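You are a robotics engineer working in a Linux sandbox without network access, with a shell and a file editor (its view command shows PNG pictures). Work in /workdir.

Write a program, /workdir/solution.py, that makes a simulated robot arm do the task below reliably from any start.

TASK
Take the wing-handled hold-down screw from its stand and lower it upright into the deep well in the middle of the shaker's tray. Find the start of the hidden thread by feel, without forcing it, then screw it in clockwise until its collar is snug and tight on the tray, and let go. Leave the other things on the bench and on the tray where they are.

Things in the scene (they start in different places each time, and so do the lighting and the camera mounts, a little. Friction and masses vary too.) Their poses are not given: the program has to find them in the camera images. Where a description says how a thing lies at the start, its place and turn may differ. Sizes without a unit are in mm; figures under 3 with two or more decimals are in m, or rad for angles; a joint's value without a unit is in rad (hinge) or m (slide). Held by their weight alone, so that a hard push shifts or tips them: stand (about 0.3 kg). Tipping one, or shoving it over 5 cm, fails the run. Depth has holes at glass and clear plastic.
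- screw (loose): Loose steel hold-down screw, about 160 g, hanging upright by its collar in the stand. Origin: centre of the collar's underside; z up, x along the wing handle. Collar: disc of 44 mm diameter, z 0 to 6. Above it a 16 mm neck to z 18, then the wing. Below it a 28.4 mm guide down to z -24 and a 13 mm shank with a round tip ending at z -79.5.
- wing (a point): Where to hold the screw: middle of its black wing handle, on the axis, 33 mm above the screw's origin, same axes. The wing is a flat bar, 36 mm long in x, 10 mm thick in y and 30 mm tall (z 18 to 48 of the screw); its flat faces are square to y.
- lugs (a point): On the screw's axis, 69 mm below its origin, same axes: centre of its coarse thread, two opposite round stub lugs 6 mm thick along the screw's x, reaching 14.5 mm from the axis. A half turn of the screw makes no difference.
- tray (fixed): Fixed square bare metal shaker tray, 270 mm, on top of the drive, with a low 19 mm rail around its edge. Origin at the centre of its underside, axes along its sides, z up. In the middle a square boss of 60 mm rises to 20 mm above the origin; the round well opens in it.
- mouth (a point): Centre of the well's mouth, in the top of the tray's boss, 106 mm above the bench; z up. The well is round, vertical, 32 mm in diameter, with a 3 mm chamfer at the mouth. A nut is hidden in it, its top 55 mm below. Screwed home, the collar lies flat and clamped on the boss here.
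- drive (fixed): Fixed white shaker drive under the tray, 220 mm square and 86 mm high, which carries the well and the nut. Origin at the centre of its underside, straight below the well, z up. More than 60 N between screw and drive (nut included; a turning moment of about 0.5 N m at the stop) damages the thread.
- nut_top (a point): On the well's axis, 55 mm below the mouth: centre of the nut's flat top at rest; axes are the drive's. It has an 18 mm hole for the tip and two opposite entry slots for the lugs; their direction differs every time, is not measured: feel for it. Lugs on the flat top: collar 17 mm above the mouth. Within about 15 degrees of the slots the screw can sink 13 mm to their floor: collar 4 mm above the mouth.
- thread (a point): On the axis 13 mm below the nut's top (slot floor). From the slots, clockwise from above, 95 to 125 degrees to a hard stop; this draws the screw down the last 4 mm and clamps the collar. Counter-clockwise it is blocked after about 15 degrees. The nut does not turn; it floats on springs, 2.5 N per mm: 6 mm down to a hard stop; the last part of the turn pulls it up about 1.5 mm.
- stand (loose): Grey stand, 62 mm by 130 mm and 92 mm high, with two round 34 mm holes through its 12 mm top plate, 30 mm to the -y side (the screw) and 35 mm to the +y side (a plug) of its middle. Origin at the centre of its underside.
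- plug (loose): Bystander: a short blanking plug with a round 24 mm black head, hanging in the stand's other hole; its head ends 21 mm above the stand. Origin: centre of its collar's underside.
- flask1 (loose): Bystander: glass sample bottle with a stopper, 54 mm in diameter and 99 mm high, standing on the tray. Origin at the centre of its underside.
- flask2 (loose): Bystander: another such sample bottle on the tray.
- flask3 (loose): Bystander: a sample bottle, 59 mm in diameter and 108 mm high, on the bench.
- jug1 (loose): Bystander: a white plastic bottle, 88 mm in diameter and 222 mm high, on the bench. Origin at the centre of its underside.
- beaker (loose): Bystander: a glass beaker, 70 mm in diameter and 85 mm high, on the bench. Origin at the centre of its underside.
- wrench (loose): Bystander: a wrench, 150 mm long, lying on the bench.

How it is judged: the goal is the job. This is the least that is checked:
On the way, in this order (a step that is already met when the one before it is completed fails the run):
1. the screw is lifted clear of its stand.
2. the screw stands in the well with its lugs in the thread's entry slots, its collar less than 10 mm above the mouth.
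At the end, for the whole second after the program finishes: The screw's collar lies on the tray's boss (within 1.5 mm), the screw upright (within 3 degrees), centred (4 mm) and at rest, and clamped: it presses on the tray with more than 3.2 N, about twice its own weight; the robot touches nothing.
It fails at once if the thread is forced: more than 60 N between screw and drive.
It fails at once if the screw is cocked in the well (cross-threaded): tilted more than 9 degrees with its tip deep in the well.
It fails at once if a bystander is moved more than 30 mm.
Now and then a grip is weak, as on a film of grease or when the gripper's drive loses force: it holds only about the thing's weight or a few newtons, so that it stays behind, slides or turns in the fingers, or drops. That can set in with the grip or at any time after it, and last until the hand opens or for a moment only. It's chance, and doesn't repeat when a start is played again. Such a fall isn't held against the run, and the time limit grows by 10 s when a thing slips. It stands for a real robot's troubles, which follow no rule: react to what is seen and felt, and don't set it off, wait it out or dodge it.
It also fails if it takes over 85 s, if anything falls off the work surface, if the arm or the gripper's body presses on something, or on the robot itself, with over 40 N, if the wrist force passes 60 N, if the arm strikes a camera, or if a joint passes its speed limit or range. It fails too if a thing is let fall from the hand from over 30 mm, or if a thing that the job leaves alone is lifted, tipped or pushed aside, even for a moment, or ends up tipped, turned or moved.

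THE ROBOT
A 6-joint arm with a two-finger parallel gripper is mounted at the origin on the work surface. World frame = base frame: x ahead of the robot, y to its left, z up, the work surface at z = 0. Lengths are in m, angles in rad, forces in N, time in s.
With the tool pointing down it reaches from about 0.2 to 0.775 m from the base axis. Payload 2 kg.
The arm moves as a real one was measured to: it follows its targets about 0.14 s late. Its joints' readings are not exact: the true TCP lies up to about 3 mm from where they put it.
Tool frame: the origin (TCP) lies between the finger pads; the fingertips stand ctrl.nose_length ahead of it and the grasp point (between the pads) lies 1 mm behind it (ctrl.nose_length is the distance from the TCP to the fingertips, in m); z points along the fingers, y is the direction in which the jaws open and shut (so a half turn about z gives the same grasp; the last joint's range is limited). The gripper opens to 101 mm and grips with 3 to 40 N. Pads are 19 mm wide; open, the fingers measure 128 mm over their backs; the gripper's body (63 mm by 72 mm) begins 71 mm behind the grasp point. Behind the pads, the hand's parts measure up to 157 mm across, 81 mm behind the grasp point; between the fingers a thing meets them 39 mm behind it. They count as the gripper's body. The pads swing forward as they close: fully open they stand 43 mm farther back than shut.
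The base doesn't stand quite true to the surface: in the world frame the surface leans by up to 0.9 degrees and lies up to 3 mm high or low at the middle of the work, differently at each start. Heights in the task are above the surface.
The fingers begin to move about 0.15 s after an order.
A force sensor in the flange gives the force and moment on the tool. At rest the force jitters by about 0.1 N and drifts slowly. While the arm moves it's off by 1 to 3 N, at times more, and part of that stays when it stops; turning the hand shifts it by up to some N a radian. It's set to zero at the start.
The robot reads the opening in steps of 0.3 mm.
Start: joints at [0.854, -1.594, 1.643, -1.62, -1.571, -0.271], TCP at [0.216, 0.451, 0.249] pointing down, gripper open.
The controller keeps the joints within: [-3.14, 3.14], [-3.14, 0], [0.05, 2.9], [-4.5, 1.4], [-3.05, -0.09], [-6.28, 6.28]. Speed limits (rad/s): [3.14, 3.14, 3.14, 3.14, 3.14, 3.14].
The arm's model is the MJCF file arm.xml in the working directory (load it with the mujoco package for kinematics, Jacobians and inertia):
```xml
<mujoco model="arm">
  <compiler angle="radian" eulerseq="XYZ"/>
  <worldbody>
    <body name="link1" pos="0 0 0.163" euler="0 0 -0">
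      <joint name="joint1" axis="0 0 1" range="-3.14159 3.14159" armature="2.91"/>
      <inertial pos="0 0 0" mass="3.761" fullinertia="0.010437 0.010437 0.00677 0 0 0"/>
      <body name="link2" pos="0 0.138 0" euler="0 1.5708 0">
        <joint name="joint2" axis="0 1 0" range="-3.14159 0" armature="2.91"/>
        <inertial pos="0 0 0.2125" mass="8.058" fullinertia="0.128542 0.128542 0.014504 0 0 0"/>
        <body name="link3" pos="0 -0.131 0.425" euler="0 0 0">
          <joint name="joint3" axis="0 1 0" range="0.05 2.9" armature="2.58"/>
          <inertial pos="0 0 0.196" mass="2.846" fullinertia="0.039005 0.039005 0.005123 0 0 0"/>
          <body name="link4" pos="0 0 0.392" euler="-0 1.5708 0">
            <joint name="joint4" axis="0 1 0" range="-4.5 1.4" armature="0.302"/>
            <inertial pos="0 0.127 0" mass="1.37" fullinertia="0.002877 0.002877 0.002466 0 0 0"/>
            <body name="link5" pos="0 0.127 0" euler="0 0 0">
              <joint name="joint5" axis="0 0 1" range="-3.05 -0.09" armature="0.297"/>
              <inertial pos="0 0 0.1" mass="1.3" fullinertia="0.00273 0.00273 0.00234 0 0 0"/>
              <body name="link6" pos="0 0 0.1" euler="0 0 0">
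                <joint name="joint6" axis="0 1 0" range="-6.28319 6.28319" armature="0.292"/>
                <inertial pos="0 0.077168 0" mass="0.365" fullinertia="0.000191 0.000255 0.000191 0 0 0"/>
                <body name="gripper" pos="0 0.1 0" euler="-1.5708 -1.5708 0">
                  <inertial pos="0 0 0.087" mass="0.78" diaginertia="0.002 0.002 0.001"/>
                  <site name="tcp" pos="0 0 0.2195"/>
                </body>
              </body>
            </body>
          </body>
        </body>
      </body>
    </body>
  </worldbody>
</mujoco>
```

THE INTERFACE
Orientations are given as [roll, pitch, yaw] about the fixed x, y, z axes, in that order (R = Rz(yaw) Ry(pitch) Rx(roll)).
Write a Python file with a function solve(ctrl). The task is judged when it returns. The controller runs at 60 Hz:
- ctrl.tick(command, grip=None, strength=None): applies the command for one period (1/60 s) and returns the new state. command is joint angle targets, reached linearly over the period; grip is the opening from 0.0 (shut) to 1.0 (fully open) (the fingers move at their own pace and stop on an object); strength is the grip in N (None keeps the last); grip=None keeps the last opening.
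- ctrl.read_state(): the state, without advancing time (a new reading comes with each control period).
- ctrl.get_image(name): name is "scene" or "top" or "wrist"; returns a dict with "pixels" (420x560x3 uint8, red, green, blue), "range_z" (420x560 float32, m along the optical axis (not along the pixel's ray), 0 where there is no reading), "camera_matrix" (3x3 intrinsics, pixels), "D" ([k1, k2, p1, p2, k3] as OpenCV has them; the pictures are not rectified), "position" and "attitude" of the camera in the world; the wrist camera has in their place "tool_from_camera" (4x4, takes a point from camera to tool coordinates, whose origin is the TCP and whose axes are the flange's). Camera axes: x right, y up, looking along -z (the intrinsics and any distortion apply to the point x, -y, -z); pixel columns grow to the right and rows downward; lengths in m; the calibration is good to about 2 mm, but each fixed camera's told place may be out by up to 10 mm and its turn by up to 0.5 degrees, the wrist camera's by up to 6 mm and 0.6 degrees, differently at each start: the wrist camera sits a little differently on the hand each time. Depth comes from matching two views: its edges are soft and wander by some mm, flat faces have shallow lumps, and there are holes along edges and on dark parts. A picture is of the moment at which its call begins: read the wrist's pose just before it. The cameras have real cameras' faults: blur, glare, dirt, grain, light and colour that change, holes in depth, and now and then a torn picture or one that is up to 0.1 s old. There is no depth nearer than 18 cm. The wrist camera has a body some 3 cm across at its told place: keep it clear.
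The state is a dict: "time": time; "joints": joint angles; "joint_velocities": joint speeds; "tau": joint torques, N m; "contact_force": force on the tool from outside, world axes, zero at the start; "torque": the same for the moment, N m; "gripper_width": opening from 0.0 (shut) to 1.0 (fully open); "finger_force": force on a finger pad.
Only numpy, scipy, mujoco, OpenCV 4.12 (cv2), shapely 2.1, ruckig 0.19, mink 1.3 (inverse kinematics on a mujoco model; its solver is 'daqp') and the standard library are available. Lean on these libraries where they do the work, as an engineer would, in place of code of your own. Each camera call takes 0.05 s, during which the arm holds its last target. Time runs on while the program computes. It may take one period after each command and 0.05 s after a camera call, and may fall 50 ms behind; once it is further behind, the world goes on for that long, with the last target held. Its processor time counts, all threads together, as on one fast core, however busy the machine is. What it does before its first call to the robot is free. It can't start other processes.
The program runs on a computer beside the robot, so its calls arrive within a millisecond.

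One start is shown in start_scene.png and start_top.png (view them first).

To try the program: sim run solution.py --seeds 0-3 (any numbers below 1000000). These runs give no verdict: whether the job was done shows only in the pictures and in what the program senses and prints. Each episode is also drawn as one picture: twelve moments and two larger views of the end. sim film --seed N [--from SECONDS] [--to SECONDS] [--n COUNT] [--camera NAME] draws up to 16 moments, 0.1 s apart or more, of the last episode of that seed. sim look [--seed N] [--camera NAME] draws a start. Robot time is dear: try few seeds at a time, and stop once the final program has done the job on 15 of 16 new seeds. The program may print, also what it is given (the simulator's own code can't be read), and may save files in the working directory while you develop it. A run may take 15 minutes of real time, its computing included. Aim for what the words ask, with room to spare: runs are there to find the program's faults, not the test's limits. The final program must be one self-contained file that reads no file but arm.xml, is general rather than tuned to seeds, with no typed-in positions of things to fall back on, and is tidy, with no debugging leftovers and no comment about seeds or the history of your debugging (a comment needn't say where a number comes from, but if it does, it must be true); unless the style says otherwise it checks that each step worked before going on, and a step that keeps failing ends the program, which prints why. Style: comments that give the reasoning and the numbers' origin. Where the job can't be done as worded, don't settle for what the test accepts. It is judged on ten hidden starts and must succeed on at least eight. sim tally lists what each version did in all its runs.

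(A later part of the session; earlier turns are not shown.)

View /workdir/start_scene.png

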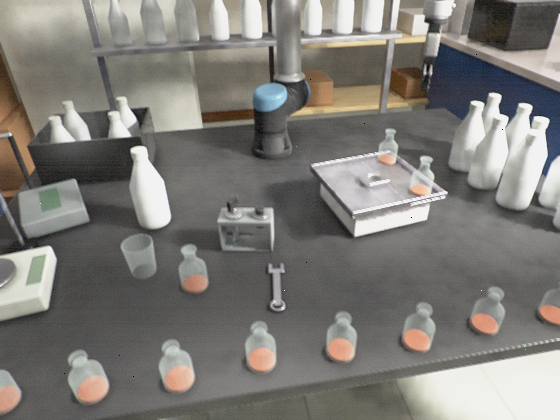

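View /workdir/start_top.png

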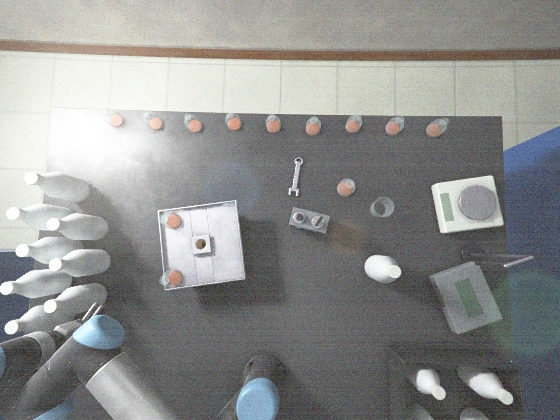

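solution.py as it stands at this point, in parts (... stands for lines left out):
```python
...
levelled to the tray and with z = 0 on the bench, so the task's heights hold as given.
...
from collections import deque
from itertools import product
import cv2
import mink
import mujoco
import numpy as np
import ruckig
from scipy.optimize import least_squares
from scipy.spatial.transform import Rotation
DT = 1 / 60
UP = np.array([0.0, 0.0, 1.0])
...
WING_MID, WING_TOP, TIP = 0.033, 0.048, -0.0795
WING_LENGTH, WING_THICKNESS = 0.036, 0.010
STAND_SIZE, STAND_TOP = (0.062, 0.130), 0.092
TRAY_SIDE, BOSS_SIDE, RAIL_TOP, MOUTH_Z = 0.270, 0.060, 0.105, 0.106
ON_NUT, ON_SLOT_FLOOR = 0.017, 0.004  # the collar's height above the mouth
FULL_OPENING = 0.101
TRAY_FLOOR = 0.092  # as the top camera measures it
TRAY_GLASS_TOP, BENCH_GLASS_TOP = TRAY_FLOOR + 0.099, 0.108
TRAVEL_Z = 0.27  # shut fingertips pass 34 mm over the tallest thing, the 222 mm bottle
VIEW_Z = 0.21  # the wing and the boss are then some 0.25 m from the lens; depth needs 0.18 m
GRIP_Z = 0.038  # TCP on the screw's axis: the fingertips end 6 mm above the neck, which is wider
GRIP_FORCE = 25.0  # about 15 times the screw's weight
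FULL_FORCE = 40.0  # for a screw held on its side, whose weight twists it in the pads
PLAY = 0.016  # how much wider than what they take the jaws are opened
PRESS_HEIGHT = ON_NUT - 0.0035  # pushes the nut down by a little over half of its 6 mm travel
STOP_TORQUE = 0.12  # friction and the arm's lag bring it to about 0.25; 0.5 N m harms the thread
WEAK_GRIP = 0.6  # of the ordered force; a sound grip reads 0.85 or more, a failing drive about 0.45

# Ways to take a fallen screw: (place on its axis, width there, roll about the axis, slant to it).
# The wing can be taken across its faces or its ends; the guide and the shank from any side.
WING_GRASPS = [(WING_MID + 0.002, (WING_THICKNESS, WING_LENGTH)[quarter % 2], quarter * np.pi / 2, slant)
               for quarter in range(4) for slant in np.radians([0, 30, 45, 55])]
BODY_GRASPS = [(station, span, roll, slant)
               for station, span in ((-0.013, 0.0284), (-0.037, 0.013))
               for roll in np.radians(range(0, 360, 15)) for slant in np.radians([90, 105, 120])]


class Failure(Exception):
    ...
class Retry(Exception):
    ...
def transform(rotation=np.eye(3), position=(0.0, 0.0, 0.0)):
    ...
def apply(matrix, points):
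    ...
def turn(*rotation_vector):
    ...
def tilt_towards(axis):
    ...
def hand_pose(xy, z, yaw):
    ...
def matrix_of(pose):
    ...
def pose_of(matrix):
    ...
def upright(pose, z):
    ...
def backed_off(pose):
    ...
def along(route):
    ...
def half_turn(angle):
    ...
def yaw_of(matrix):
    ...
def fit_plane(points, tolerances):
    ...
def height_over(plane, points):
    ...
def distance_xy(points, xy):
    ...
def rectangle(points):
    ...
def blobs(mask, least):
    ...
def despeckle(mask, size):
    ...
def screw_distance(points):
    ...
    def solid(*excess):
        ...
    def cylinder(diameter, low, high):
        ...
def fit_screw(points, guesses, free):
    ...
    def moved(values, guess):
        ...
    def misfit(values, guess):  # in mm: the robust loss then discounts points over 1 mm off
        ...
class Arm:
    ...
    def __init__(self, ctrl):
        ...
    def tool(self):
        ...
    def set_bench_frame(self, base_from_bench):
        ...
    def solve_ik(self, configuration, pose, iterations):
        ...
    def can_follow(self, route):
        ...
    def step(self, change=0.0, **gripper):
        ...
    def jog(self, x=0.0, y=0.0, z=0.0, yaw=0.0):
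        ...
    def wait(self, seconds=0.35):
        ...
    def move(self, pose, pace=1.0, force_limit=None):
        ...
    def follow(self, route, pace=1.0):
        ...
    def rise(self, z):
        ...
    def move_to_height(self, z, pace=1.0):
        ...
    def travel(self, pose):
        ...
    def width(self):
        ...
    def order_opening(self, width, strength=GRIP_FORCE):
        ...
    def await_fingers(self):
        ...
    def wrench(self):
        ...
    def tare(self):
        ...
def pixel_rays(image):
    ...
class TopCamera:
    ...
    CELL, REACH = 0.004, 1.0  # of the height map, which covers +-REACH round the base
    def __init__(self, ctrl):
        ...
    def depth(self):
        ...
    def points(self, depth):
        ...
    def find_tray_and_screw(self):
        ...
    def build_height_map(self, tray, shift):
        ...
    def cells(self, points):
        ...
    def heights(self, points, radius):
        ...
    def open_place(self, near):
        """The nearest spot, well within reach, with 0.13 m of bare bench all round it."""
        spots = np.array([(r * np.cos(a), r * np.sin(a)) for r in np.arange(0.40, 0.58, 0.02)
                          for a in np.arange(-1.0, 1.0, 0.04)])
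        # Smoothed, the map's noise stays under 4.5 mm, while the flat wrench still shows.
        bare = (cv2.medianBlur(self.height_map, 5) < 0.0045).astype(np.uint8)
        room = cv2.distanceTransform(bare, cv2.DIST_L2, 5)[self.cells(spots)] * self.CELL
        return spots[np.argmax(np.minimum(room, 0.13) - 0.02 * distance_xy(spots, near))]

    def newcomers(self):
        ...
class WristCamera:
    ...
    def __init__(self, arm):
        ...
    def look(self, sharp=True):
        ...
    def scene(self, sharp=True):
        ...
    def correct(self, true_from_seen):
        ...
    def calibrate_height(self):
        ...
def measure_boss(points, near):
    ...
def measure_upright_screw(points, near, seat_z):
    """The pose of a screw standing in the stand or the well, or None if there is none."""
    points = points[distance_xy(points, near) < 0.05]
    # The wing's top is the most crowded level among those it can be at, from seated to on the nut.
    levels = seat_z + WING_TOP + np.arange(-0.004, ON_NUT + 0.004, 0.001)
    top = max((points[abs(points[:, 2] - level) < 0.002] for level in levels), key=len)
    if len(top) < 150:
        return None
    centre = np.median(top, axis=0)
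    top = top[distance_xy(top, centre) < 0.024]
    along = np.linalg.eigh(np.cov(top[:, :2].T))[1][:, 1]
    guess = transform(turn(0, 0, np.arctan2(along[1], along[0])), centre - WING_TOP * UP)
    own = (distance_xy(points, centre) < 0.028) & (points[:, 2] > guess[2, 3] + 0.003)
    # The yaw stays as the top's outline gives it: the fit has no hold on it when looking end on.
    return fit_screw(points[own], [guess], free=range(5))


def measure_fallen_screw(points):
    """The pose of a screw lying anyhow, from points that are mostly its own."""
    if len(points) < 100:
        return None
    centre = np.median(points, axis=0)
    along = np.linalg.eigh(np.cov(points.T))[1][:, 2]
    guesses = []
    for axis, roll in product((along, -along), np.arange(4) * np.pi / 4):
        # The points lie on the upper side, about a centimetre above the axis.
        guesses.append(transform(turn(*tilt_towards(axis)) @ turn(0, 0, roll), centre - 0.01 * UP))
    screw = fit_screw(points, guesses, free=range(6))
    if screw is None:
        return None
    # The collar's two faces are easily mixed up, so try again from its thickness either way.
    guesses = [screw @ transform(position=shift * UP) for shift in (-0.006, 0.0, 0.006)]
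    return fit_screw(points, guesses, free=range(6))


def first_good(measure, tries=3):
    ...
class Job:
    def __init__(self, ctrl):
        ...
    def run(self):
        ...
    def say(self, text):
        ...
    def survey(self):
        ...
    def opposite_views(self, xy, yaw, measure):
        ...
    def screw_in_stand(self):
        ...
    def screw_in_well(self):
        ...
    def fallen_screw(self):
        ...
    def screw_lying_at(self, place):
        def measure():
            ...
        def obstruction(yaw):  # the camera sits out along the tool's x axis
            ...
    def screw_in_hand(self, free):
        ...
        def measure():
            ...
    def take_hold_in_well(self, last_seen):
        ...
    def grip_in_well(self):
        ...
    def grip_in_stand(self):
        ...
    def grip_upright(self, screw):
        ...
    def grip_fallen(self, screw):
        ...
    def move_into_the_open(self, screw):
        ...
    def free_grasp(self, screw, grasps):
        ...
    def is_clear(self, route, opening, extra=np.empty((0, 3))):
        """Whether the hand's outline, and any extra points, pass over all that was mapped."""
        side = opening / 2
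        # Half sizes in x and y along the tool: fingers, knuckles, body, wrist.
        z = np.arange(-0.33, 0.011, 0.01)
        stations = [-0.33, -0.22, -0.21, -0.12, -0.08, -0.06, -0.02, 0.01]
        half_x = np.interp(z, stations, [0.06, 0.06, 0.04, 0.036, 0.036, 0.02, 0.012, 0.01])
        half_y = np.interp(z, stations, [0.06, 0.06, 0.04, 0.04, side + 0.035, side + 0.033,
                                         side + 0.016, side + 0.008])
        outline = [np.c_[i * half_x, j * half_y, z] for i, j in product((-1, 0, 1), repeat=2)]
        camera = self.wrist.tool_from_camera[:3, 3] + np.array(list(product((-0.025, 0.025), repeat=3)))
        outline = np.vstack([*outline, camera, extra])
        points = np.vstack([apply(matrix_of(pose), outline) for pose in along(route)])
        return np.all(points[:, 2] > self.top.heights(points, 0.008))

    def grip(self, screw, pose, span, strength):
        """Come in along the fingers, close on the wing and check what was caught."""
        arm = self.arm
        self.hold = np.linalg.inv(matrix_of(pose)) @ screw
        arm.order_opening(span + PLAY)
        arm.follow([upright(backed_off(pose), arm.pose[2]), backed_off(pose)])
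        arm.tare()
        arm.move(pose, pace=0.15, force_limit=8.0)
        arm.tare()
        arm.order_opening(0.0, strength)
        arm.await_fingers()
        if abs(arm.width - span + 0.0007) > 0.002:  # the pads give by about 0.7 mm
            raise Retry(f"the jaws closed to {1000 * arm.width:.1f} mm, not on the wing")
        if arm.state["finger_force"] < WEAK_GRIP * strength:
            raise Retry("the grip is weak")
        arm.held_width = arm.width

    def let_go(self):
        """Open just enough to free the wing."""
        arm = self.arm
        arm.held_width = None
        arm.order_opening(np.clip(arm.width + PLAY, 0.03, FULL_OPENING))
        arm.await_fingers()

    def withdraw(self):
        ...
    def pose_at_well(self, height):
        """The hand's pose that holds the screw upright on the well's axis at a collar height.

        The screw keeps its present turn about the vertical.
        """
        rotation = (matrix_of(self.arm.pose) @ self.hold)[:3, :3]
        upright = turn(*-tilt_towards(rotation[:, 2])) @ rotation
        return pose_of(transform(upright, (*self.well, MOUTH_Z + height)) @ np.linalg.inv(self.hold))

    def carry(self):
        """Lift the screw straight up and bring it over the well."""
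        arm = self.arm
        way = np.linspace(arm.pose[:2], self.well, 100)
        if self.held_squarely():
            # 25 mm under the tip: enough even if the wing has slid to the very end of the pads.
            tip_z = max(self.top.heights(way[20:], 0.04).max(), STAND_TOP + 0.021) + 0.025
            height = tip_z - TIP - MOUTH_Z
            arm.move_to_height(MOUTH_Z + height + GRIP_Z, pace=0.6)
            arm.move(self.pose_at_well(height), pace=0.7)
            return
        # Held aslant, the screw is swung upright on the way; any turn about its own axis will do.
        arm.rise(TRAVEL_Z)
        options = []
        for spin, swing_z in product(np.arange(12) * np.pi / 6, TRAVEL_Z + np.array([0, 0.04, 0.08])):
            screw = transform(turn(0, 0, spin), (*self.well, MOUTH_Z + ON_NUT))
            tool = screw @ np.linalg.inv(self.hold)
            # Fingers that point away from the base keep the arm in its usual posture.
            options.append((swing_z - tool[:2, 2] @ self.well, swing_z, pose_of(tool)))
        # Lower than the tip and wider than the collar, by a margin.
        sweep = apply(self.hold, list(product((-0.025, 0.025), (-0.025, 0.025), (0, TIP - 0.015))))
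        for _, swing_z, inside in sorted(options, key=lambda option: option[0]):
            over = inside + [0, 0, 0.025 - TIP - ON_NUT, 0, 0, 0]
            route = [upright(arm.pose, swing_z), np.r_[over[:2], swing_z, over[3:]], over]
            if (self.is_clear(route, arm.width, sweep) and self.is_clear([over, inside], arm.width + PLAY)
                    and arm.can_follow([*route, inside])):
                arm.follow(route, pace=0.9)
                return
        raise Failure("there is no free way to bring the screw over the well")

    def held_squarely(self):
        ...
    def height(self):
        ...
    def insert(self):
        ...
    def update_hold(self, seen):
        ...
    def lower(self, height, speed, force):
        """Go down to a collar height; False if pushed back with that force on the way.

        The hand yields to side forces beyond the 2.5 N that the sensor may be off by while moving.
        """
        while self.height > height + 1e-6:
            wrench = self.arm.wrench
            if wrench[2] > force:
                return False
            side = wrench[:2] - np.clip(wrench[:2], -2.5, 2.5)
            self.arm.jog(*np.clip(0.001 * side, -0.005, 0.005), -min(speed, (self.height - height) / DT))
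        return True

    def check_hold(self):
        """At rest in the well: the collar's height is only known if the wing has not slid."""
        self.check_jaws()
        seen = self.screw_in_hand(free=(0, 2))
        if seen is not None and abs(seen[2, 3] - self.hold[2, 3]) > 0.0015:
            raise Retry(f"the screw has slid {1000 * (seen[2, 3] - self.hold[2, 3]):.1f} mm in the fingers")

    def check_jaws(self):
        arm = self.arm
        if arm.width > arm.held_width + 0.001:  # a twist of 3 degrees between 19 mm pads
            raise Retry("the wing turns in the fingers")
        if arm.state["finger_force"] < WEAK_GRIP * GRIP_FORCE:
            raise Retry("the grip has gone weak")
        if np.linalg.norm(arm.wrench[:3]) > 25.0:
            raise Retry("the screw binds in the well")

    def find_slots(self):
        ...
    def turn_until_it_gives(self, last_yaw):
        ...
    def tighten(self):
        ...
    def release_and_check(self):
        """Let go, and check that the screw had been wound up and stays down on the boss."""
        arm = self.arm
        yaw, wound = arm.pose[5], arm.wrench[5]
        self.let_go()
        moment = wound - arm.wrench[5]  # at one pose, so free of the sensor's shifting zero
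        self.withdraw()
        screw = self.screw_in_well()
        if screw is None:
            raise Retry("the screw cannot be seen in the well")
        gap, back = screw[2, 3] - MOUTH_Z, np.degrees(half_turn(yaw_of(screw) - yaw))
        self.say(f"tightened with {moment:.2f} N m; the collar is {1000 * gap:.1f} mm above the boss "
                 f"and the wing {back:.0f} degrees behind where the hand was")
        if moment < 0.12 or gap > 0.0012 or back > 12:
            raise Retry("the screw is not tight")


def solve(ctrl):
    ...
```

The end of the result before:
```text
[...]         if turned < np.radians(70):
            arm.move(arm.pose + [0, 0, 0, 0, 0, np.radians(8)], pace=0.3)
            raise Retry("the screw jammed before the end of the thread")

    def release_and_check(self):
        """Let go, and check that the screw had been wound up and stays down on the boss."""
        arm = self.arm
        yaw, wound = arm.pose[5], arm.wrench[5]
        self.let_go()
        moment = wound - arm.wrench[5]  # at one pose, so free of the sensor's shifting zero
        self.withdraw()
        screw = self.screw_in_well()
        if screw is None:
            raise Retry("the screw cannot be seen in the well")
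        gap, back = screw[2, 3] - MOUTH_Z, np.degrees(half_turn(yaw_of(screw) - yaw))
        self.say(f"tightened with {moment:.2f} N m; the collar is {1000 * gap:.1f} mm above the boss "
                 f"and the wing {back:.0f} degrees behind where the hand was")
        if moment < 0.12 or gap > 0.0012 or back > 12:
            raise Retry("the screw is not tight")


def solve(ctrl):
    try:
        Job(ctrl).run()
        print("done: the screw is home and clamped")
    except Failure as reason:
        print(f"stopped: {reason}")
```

```bash
cd /workdir; python3 - <<'E'
s=open('solution.py').read()
def r(a,b):
    global s
    assert a in s,a
    s=s.replace(a,b)
r("a sound grip reads 0.85 or more, a failing drive about 0.45","a sound grip reads over 0.85, a failing drive under 0.5")
r('''WING_GRASPS = [(WING_MID + 0.002, (WING_THICKNESS, WING_LENGTH)[quarter % 2], quarter * np.pi / 2, slant)
               for quarter in range(4) for slant in np.radians([0, 30, 45, 55])]''',
'''WING_GRASPS = [(WING_MID + 0.002, span, quarter * np.pi / 2, slant)
               for quarter, span in enumerate((WING_THICKNESS, WING_LENGTH) * 2)
               for slant in np.radians([0, 30, 45, 55])]''')
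r("the map's noise stays under","the map's noise is mostly under")
r('''    along = np.linalg.eigh(np.cov(top[:, :2].T))[1][:, 1]
    guess = transform(turn(0, 0, np.arctan2(along[1], along[0])), centre''','''    long_x, long_y = np.linalg.eigh(np.cov(top[:, :2].T))[1][:, 1]
    guess = transform(turn(0, 0, np.arctan2(long_y, long_x)), centre''')
r("    along = np.linalg.eigh(np.cov(points.T))[1][:, 2]","    long_axis = np.linalg.eigh(np.cov(points.T))[1][:, 2]")
r("product((along, -along),","product((long_axis, -long_axis),")
r('''        upright = turn(*-tilt_towards(rotation[:, 2])) @ rotation
        return pose_of(transform(upright, (*self.well, MOUTH_Z + height)) @ np.linalg.inv(self.hold))''',
'''        screw = transform(turn(*-tilt_towards(rotation[:, 2])) @ rotation, (*self.well, MOUTH_Z + height))
        return pose_of(screw @ np.linalg.inv(self.hold))'''.replace("screw = transform(turn(*-tilt_towards(rotation[:, 2])) @ rotation, (","plumb = turn(*-tilt_towards(rotation[:, 2])) @ rotation\n        screw = transform(plumb, ("))
r('''        if abs(arm.width - span + 0.0007) > 0.002:  # the pads give by about 0.7 mm
            raise Retry(f"the jaws closed to {1000 * arm.width:.1f} mm, not on the wing")''',
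'''        if abs(arm.width - span + 4e-5 * strength) > 0.002:  # the pads give about 0.04 mm per N
            raise Retry(f"the jaws closed to {1000 * arm.width:.1f} mm, not {1000 * span:.0f}")''')
r("close on the wing and check what was caught","close on the screw and check what was caught")
r("Open just enough to free the wing.","Open just enough to free the screw.")
r("# Half sizes in x and y along the tool: fingers, knuckles, body, wrist.","# Half sizes in x and y of the wrist, body, knuckles and fingers, estimated from the\n        # hand's given dimensions. The camera is a 50 mm cube: 30 mm and a margin.")
r('''            if (self.is_clear(route, arm.width, sweep) and self.is_clear([over, inside], arm.width + PLAY)
''','''            if (self.is_clear(route, arm.width, sweep)
                    and self.is_clear([over, inside], arm.width + PLAY)
''')
r('''            self.arm.jog(*np.clip(0.001 * side, -0.005, 0.005), -min(speed, (self.height - height) / DT))''',
'''            descent = min(speed, (self.height - height) / DT)
            self.arm.jog(*np.clip(0.001 * side, -0.005, 0.005), -descent)''')
r('''        if seen is not None and abs(seen[2, 3] - self.hold[2, 3]) > 0.0015:
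            raise Retry(f"the screw has slid {1000 * (seen[2, 3] - self.hold[2, 3]):.1f} mm in the fingers")''',
'''        slide = 0.0 if seen is None else abs(seen[2, 3] - self.hold[2, 3])
        if slide > 0.0015:  # three times the camera's error here
            raise Retry(f"the screw has slid {1000 * slide:.1f} mm in the fingers")''')
r('''        if arm.state["finger_force"] < WEAK_GRIP * GRIP_FORCE:
            raise Retry("the grip has gone weak")
        if np.linalg.norm(arm.wrench[:3]) > 25.0:''','''        if arm.state["finger_force"] < WEAK_GRIP * GRIP_FORCE:
            raise Retry("the grip has gone weak")
        if np.linalg.norm(arm.wrench[:3]) > 25.0:  # well over the sensor's shift, well under 60 N''')
r('''    def check_jaws(self):
''','''    def check_jaws(self):
        """While turning: the grip must hold, and nothing may be forced."""
''')
r('''        if moment < 0.12 or gap''','''        # Running in the thread takes about 0.05 N m; at the stop the pads wind up by some 4 degrees.
        if moment < STOP_TORQUE or gap''')
open('solution.py','w').write(s)
E
python3 - <<'E'
import numpy as np,ruckig
g=np.random.default_rng(0);bad=0
for k in range(60000):
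    a=g.uniform(-1,1,6);d=g.normal(size=6)*10.**g.choice([-17,-16,-12,-9,-6,-4,-2,-1,0],6)*(g.random(6)<.7)
    r=ruckig.InputParameter(6);r.current_position=list(a);r.target_position=list(a+d);s=np.array([.4,.4,.3,.9,.9,2])*g.choice([.15,.4,1])
    r.max_velocity=list(s);r.max_acceleration=list(2.5*s);r.max_jerk=list(15*s);r.synchronization=ruckig.Synchronization.Phase
    t=ruckig.Trajectory(6)
    try:
        ruckig.Ruckig(6).calculate(r,t); assert np.allclose(t.at_time(t.duration)[0],a+d,atol=1e-6)
    except Exception as e: bad+=1
print('ruckig bad',bad)
E
sim run solution.py --seeds 100-107 | grep -v drawn
```

```text
ruckig bad 0
seed 100: ran (42.28 s)
  peaks (forces smoothed over 0.04 s; joint_speed as a share of its limit): {'wrist_N': 5.99, 'joint_speed': 0.63}
  printed:
      5.9 s: well at [0.5828 0.165  0.1032]
     30.7 s: lugs in the slots at 187 degrees
     38.1 s: stop after 104 degrees
     40.9 s: tightened with 0.25 N m; the collar is 0.3 mm above the boss and the wing 3 degrees behind where the hand was
    done: the screw is home and clamped
seed 101: ran (37.95 s)
  peaks (forces smoothed over 0.04 s; joint_speed as a share of its limit): {'wrist_N': 5.96, 'joint_speed': 0.63}
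  printed:
      5.7 s: well at [0.4912 0.1623 0.0998]
     26.7 s: lugs in the slots at 79 degrees
     33.9 s: stop after 103 degrees
     36.6 s: tightened with 0.22 N m; the collar is 0.2 mm above the boss and the wing 3 degrees behind where the hand was
    done: the screw is home and clamped
seed 102: ran (38.12 s)
  peaks (forces smoothed over 0.04 s; joint_speed as a share of its limit): {'wrist_N': 5.83, 'joint_speed': 0.63}
  printed:
      6.0 s: well at [0.6323 0.1251 0.1029]
     27.0 s: lugs in the slots at 69 degrees
     34.1 s: stop after 102 degrees
     36.8 s: tightened with 0.26 N m; the collar is 0.2 mm above the boss and the wing 4 degrees behind where the hand was
    done: the screw is home and clamped
seed 103: ran (41.5 s)
  peaks (forces smoothed over 0.04 s; joint_speed as a share of its limit): {'wrist_N': 5.86, 'joint_speed': 0.63}
  printed:
      5.7 s: well at [0.4439 0.2215 0.1009]
     29.8 s: lugs in the slots at 44 degrees
     37.4 s: stop after 106 degrees
     40.1 s: tightened with 0.23 N m; the collar is 0.3 mm above the boss and the wing 4 degrees behind where the hand was
    done: the screw is home and clamped
seed 104: ran (41.57 s)
  peaks (forces smoothed over 0.04 s; joint_speed as a share of its limit): {'wrist_N': 5.87, 'joint_speed': 0.63}
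  printed:
      6.1 s: well at [0.6837 0.1321 0.1039]
     30.0 s: lugs in the slots at 184 degrees
     37.6 s: stop after 106 degrees
     40.2 s: tightened with 0.24 N m; the collar is 0.2 mm above the boss and the wing 3 degrees behind where the hand was
    done: the screw is home and clamped
seed 105: ran (37.62 s)
  peaks (forces smoothed over 0.04 s; joint_speed as a share of its limit): {'wrist_N': 4.44, 'joint_speed': 0.63}
  printed:
      6.1 s: well at [0.6448 0.1857 0.1055]
     26.3 s: lugs in the slots at 11 degrees
     33.6 s: stop after 104 degrees
     36.3 s: tightened with 0.22 N m; the collar is 0.1 mm above the boss and the wing 4 degrees behind where the hand was
    done: the screw is home and clamped
seed 106: ran (38.27 s)
  peaks (forces smoothed over 0.04 s; joint_speed as a share of its limit): {'wrist_N': 5.63, 'joint_speed': 0.63}
  printed:
      6.2 s: well at [ 0.6953 -0.0085  0.1051]
     26.9 s: lugs in the slots at -42 degrees
     34.3 s: stop after 104 degrees
     36.9 s: tightened with 0.21 N m; the collar is 0.3 mm above the boss and the wing 2 degrees behind where the hand was
    done: the screw is home and clamped
seed 107: ran (41.65 s)
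  peaks (forces smoothed over 0.04 s; joint_speed as a share of its limit): {'wrist_N': 5.75, 'joint_speed': 0.63}
  printed:
      5.7 s: well at [0.4771 0.2207 0.1021]
     30.0 s: lugs in the slots at 122 degrees
     37.6 s: stop after 106 degrees
     40.3 s: tightened with 0.29 N m; the collar is 0.2 mm above the boss and the wing 4 degrees behind where the hand was
    done: the screw is home and clamped
8 run
```

```bash
cd /workdir; sim run solution.py --seeds 108-115 | grep -v drawn; sim tally | tail -8; python3 -c "
import cv2,glob,numpy as np
A=[]
for s in range(100,116):
    i=cv2.imread(glob.glob(f'pics/film_*_{s}.png')[-1])
    A.append(np.hstack([i[0:225,0:300],i[450:675,900:1200],cv2.resize(i[675:,:600],(300,225),interpolation=cv2.INTER_AREA)]))
cv2.imwrite('m.png',np.vstack([np.hstack(A[k:k+2]) for k in range(0,16,2)]))"
```

View /workdir/m.png

```text
seed 108: ran (39.0 s)
  peaks (forces smoothed over 0.04 s; joint_speed as a share of its limit): {'wrist_N': 3.44, 'joint_speed': 0.63}
  printed:
      6.1 s: well at [0.645  0.1894 0.1084]
     27.1 s: lugs in the slots at -21 degrees
     35.0 s: stop after 109 degrees
     37.6 s: tightened with 0.25 N m; the collar is 0.2 mm above the boss and the wing 5 degrees behind where the hand was
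    done: the screw is home and clamped
seed 109: ran (40.55 s)
  peaks (forces smoothed over 0.04 s; joint_speed as a share of its limit): {'wrist_N': 4.77, 'joint_speed': 0.63}
  printed:
      6.0 s: well at [0.6013 0.0554 0.1063]
     29.2 s: lugs in the slots at 170 degrees
     36.5 s: stop after 103 degrees
     39.2 s: tightened with 0.25 N m; the collar is -0.1 mm above the boss and the wing 5 degrees behind where the hand was
    done: the screw is home and clamped
seed 110: ran (40.15 s)
  peaks (forces smoothed over 0.04 s; joint_speed as a share of its limit): {'wrist_N': 5.79, 'joint_speed': 0.63}
  printed:
      6.1 s: well at [0.6806 0.1758 0.1069]
     28.4 s: lugs in the slots at 99 degrees
     36.0 s: stop after 106 degrees
     38.8 s: tightened with 0.32 N m; the collar is 0.1 mm above the boss and the wing 5 degrees behind where the hand was
    done: the screw is home and clamped
seed 111: ran (39.6 s)
  peaks (forces smoothed over 0.04 s; joint_speed as a share of its limit): {'wrist_N': 5.82, 'joint_speed': 0.63}
  printed:
      6.2 s: well at [ 0.4978 -0.0087  0.1062]
     28.0 s: lugs in the slots at 134 degrees
     35.6 s: stop after 106 degrees
     38.2 s: tightened with 0.26 N m; the collar is 0.2 mm above the boss and the wing 5 degrees behind where the hand was
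    done: the screw is home and clamped
seed 112: ran (39.2 s)
  peaks (forces smoothed over 0.04 s; joint_speed as a share of its limit): {'wrist_N': 4.22, 'joint_speed': 0.63}
  printed:
      5.7 s: well at [0.4848 0.2196 0.0996]
     26.3 s: lugs in the slots at -48 degrees
     35.2 s: stop after 117 degrees
     37.9 s: tightened with 0.24 N m; the collar is 0.2 mm above the boss and the wing 4 degrees behind where the hand was
    done: the screw is home and clamped
seed 113: ran (39.95 s)
  peaks (forces smoothed over 0.04 s; joint_speed as a share of its limit): {'wrist_N': 4.09, 'joint_speed': 0.63}
  printed:
      5.8 s: well at [0.5289 0.1115 0.108 ]
     28.6 s: lugs in the slots at 93 degrees
     35.8 s: stop after 103 degrees
     38.6 s: tightened with 0.22 N m; the collar is 0.2 mm above the boss and the wing 3 degrees behind where the hand was
    done: the screw is home and clamped
seed 114: ran (40.5 s)
  peaks (forces smoothed over 0.04 s; joint_speed as a share of its limit): {'wrist_N': 5.77, 'joint_speed': 0.63}
  printed:
      6.1 s: well at [0.6614 0.1605 0.0997]
     29.4 s: lugs in the slots at 67 degrees
     36.5 s: stop after 102 degrees
     39.1 s: tightened with 0.24 N m; the collar is 0.3 mm above the boss and the wing 4 degrees behind where the hand was
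    done: the screw is home and clamped
seed 115: ran (41.02 s)
  peaks (forces smoothed over 0.04 s; joint_speed as a share of its limit): {'wrist_N': 5.53, 'joint_speed': 0.63}
  printed:
      6.1 s: well at [0.6662 0.2593 0.0997]
     29.5 s: lugs in the slots at 133 degrees
     36.9 s: stop after 104 degrees
     39.7 s: tightened with 0.25 N m; the collar is 0.4 mm above the boss and the wing 3 degrees behind where the hand was
    done: the screw is home and clamped
8 run
version 9, dev.py: 1 runs, on seeds 10; peak wrist force 4 N, highest fall 85 mm, largest shift of a thing to be left alone 0 mm
version 10, dev.py: 2 runs, on seeds 13-14; peak wrist force 39 N, highest fall 35 mm, largest shift of a thing to be left alone 0 mm
version 11, dev.py: 1 runs, on seeds 10; peak wrist force 5 N, highest fall 85 mm, largest shift of a thing to be left alone 0 mm
version 12, dev.py: 1 runs, on seeds 13; peak wrist force 6 N, highest fall 20 mm, largest shift of a thing to be left alone 0 mm
version 13, dev.py: 8 runs, on seeds 20-27; peak wrist force 6 N, highest fall 0 mm, largest shift of a thing to be left alone 0 mm
version 14, dev.py: 1 runs, on seeds 21; peak wrist force 8 N, highest fall 0 mm, largest shift of a thing to be left alone 0 mm
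version 15, dev.py: 1 runs, on seeds 22; peak wrist force 8 N, highest fall 0 mm, largest shift of a thing to be left alone 0 mm
version 16, solution.py as it stands: 16 runs, on seeds 100-115; peak wrist force 6 N, highest fall 0 mm, largest shift of a thing to be left alone 0 mm
```

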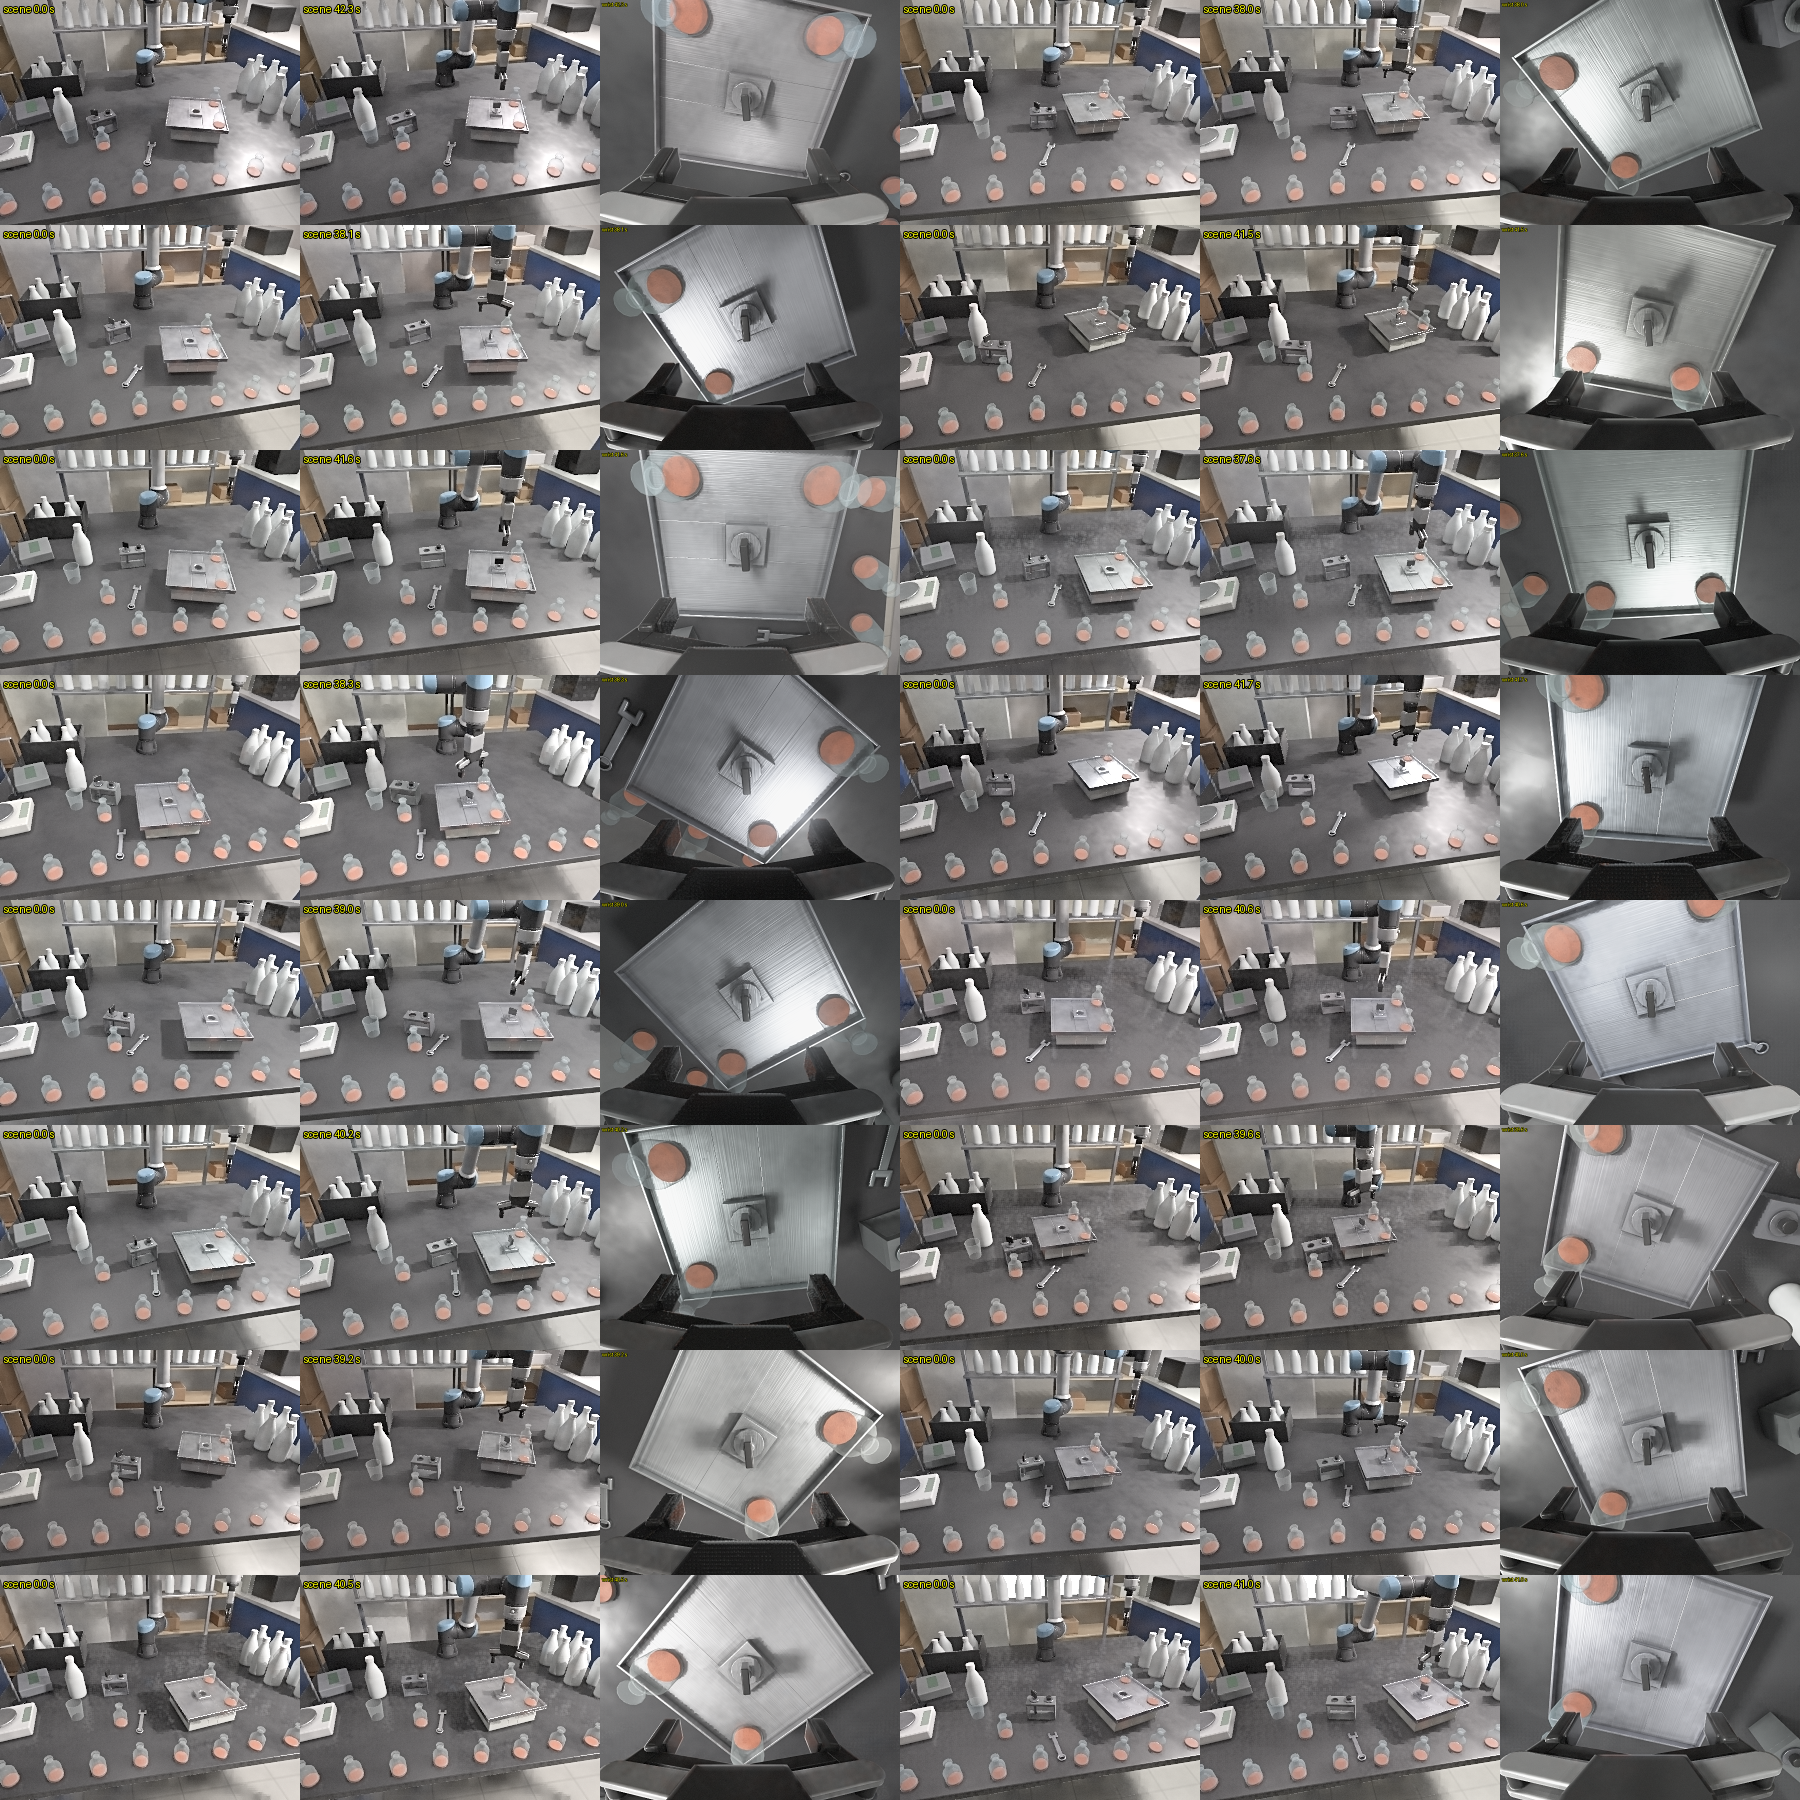

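```bash
cd /workdir; sim tally; rm -rf d __pycache__ an.py base.py dev.py grab.py lib.py look.py off*.py pk.py plot.py t1.py tl.py *.txt m*.png p*.png; ls; grep -n -i "seed\|debug\|pickle" solution.py
```

```text
versions 1-4: 13 runs
version 5, dev.py: 4 runs, on seeds 6-9; peak wrist force 6 N, highest fall 6 mm, largest shift of a thing to be left alone 0 mm
version 6, dev.py: 3 runs, on seeds 10-12; peak wrist force 4 N, highest fall 96 mm, largest shift of a thing to be left alone 2 mm
version 7, dev.py: 1 runs, on seeds 10; peak wrist force 4 N, highest fall 85 mm, largest shift of a thing to be left alone 0 mm
version 8, dev.py: 1 runs, on seeds 12; peak wrist force 5 N, highest fall 86 mm, largest shift of a thing to be left alone 1 mm
version 9, dev.py: 1 runs, on seeds 10; peak wrist force 4 N, highest fall 85 mm, largest shift of a thing to be left alone 0 mm
version 10, dev.py: 2 runs, on seeds 13-14; peak wrist force 39 N, highest fall 35 mm, largest shift of a thing to be left alone 0 mm
version 11, dev.py: 1 runs, on seeds 10; peak wrist force 5 N, highest fall 85 mm, largest shift of a thing to be left alone 0 mm
version 12, dev.py: 1 runs, on seeds 13; peak wrist force 6 N, highest fall 20 mm, largest shift of a thing to be left alone 0 mm
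version 13, dev.py: 8 runs, on seeds 20-27; peak wrist force 6 N, highest fall 0 mm, largest shift of a thing to be left alone 0 mm
version 14, dev.py: 1 runs, on seeds 21; peak wrist force 8 N, highest fall 0 mm, largest shift of a thing to be left alone 0 mm
version 15, dev.py: 1 runs, on seeds 22; peak wrist force 8 N, highest fall 0 mm, largest shift of a thing to be left alone 0 mm
version 16, solution.py as it stands: 16 runs, on seeds 100-115; peak wrist force 6 N, highest fall 0 mm, largest shift of a thing to be left alone 0 mm
arm.xml
pics
solution.py
start_scene.png
start_top.png
```

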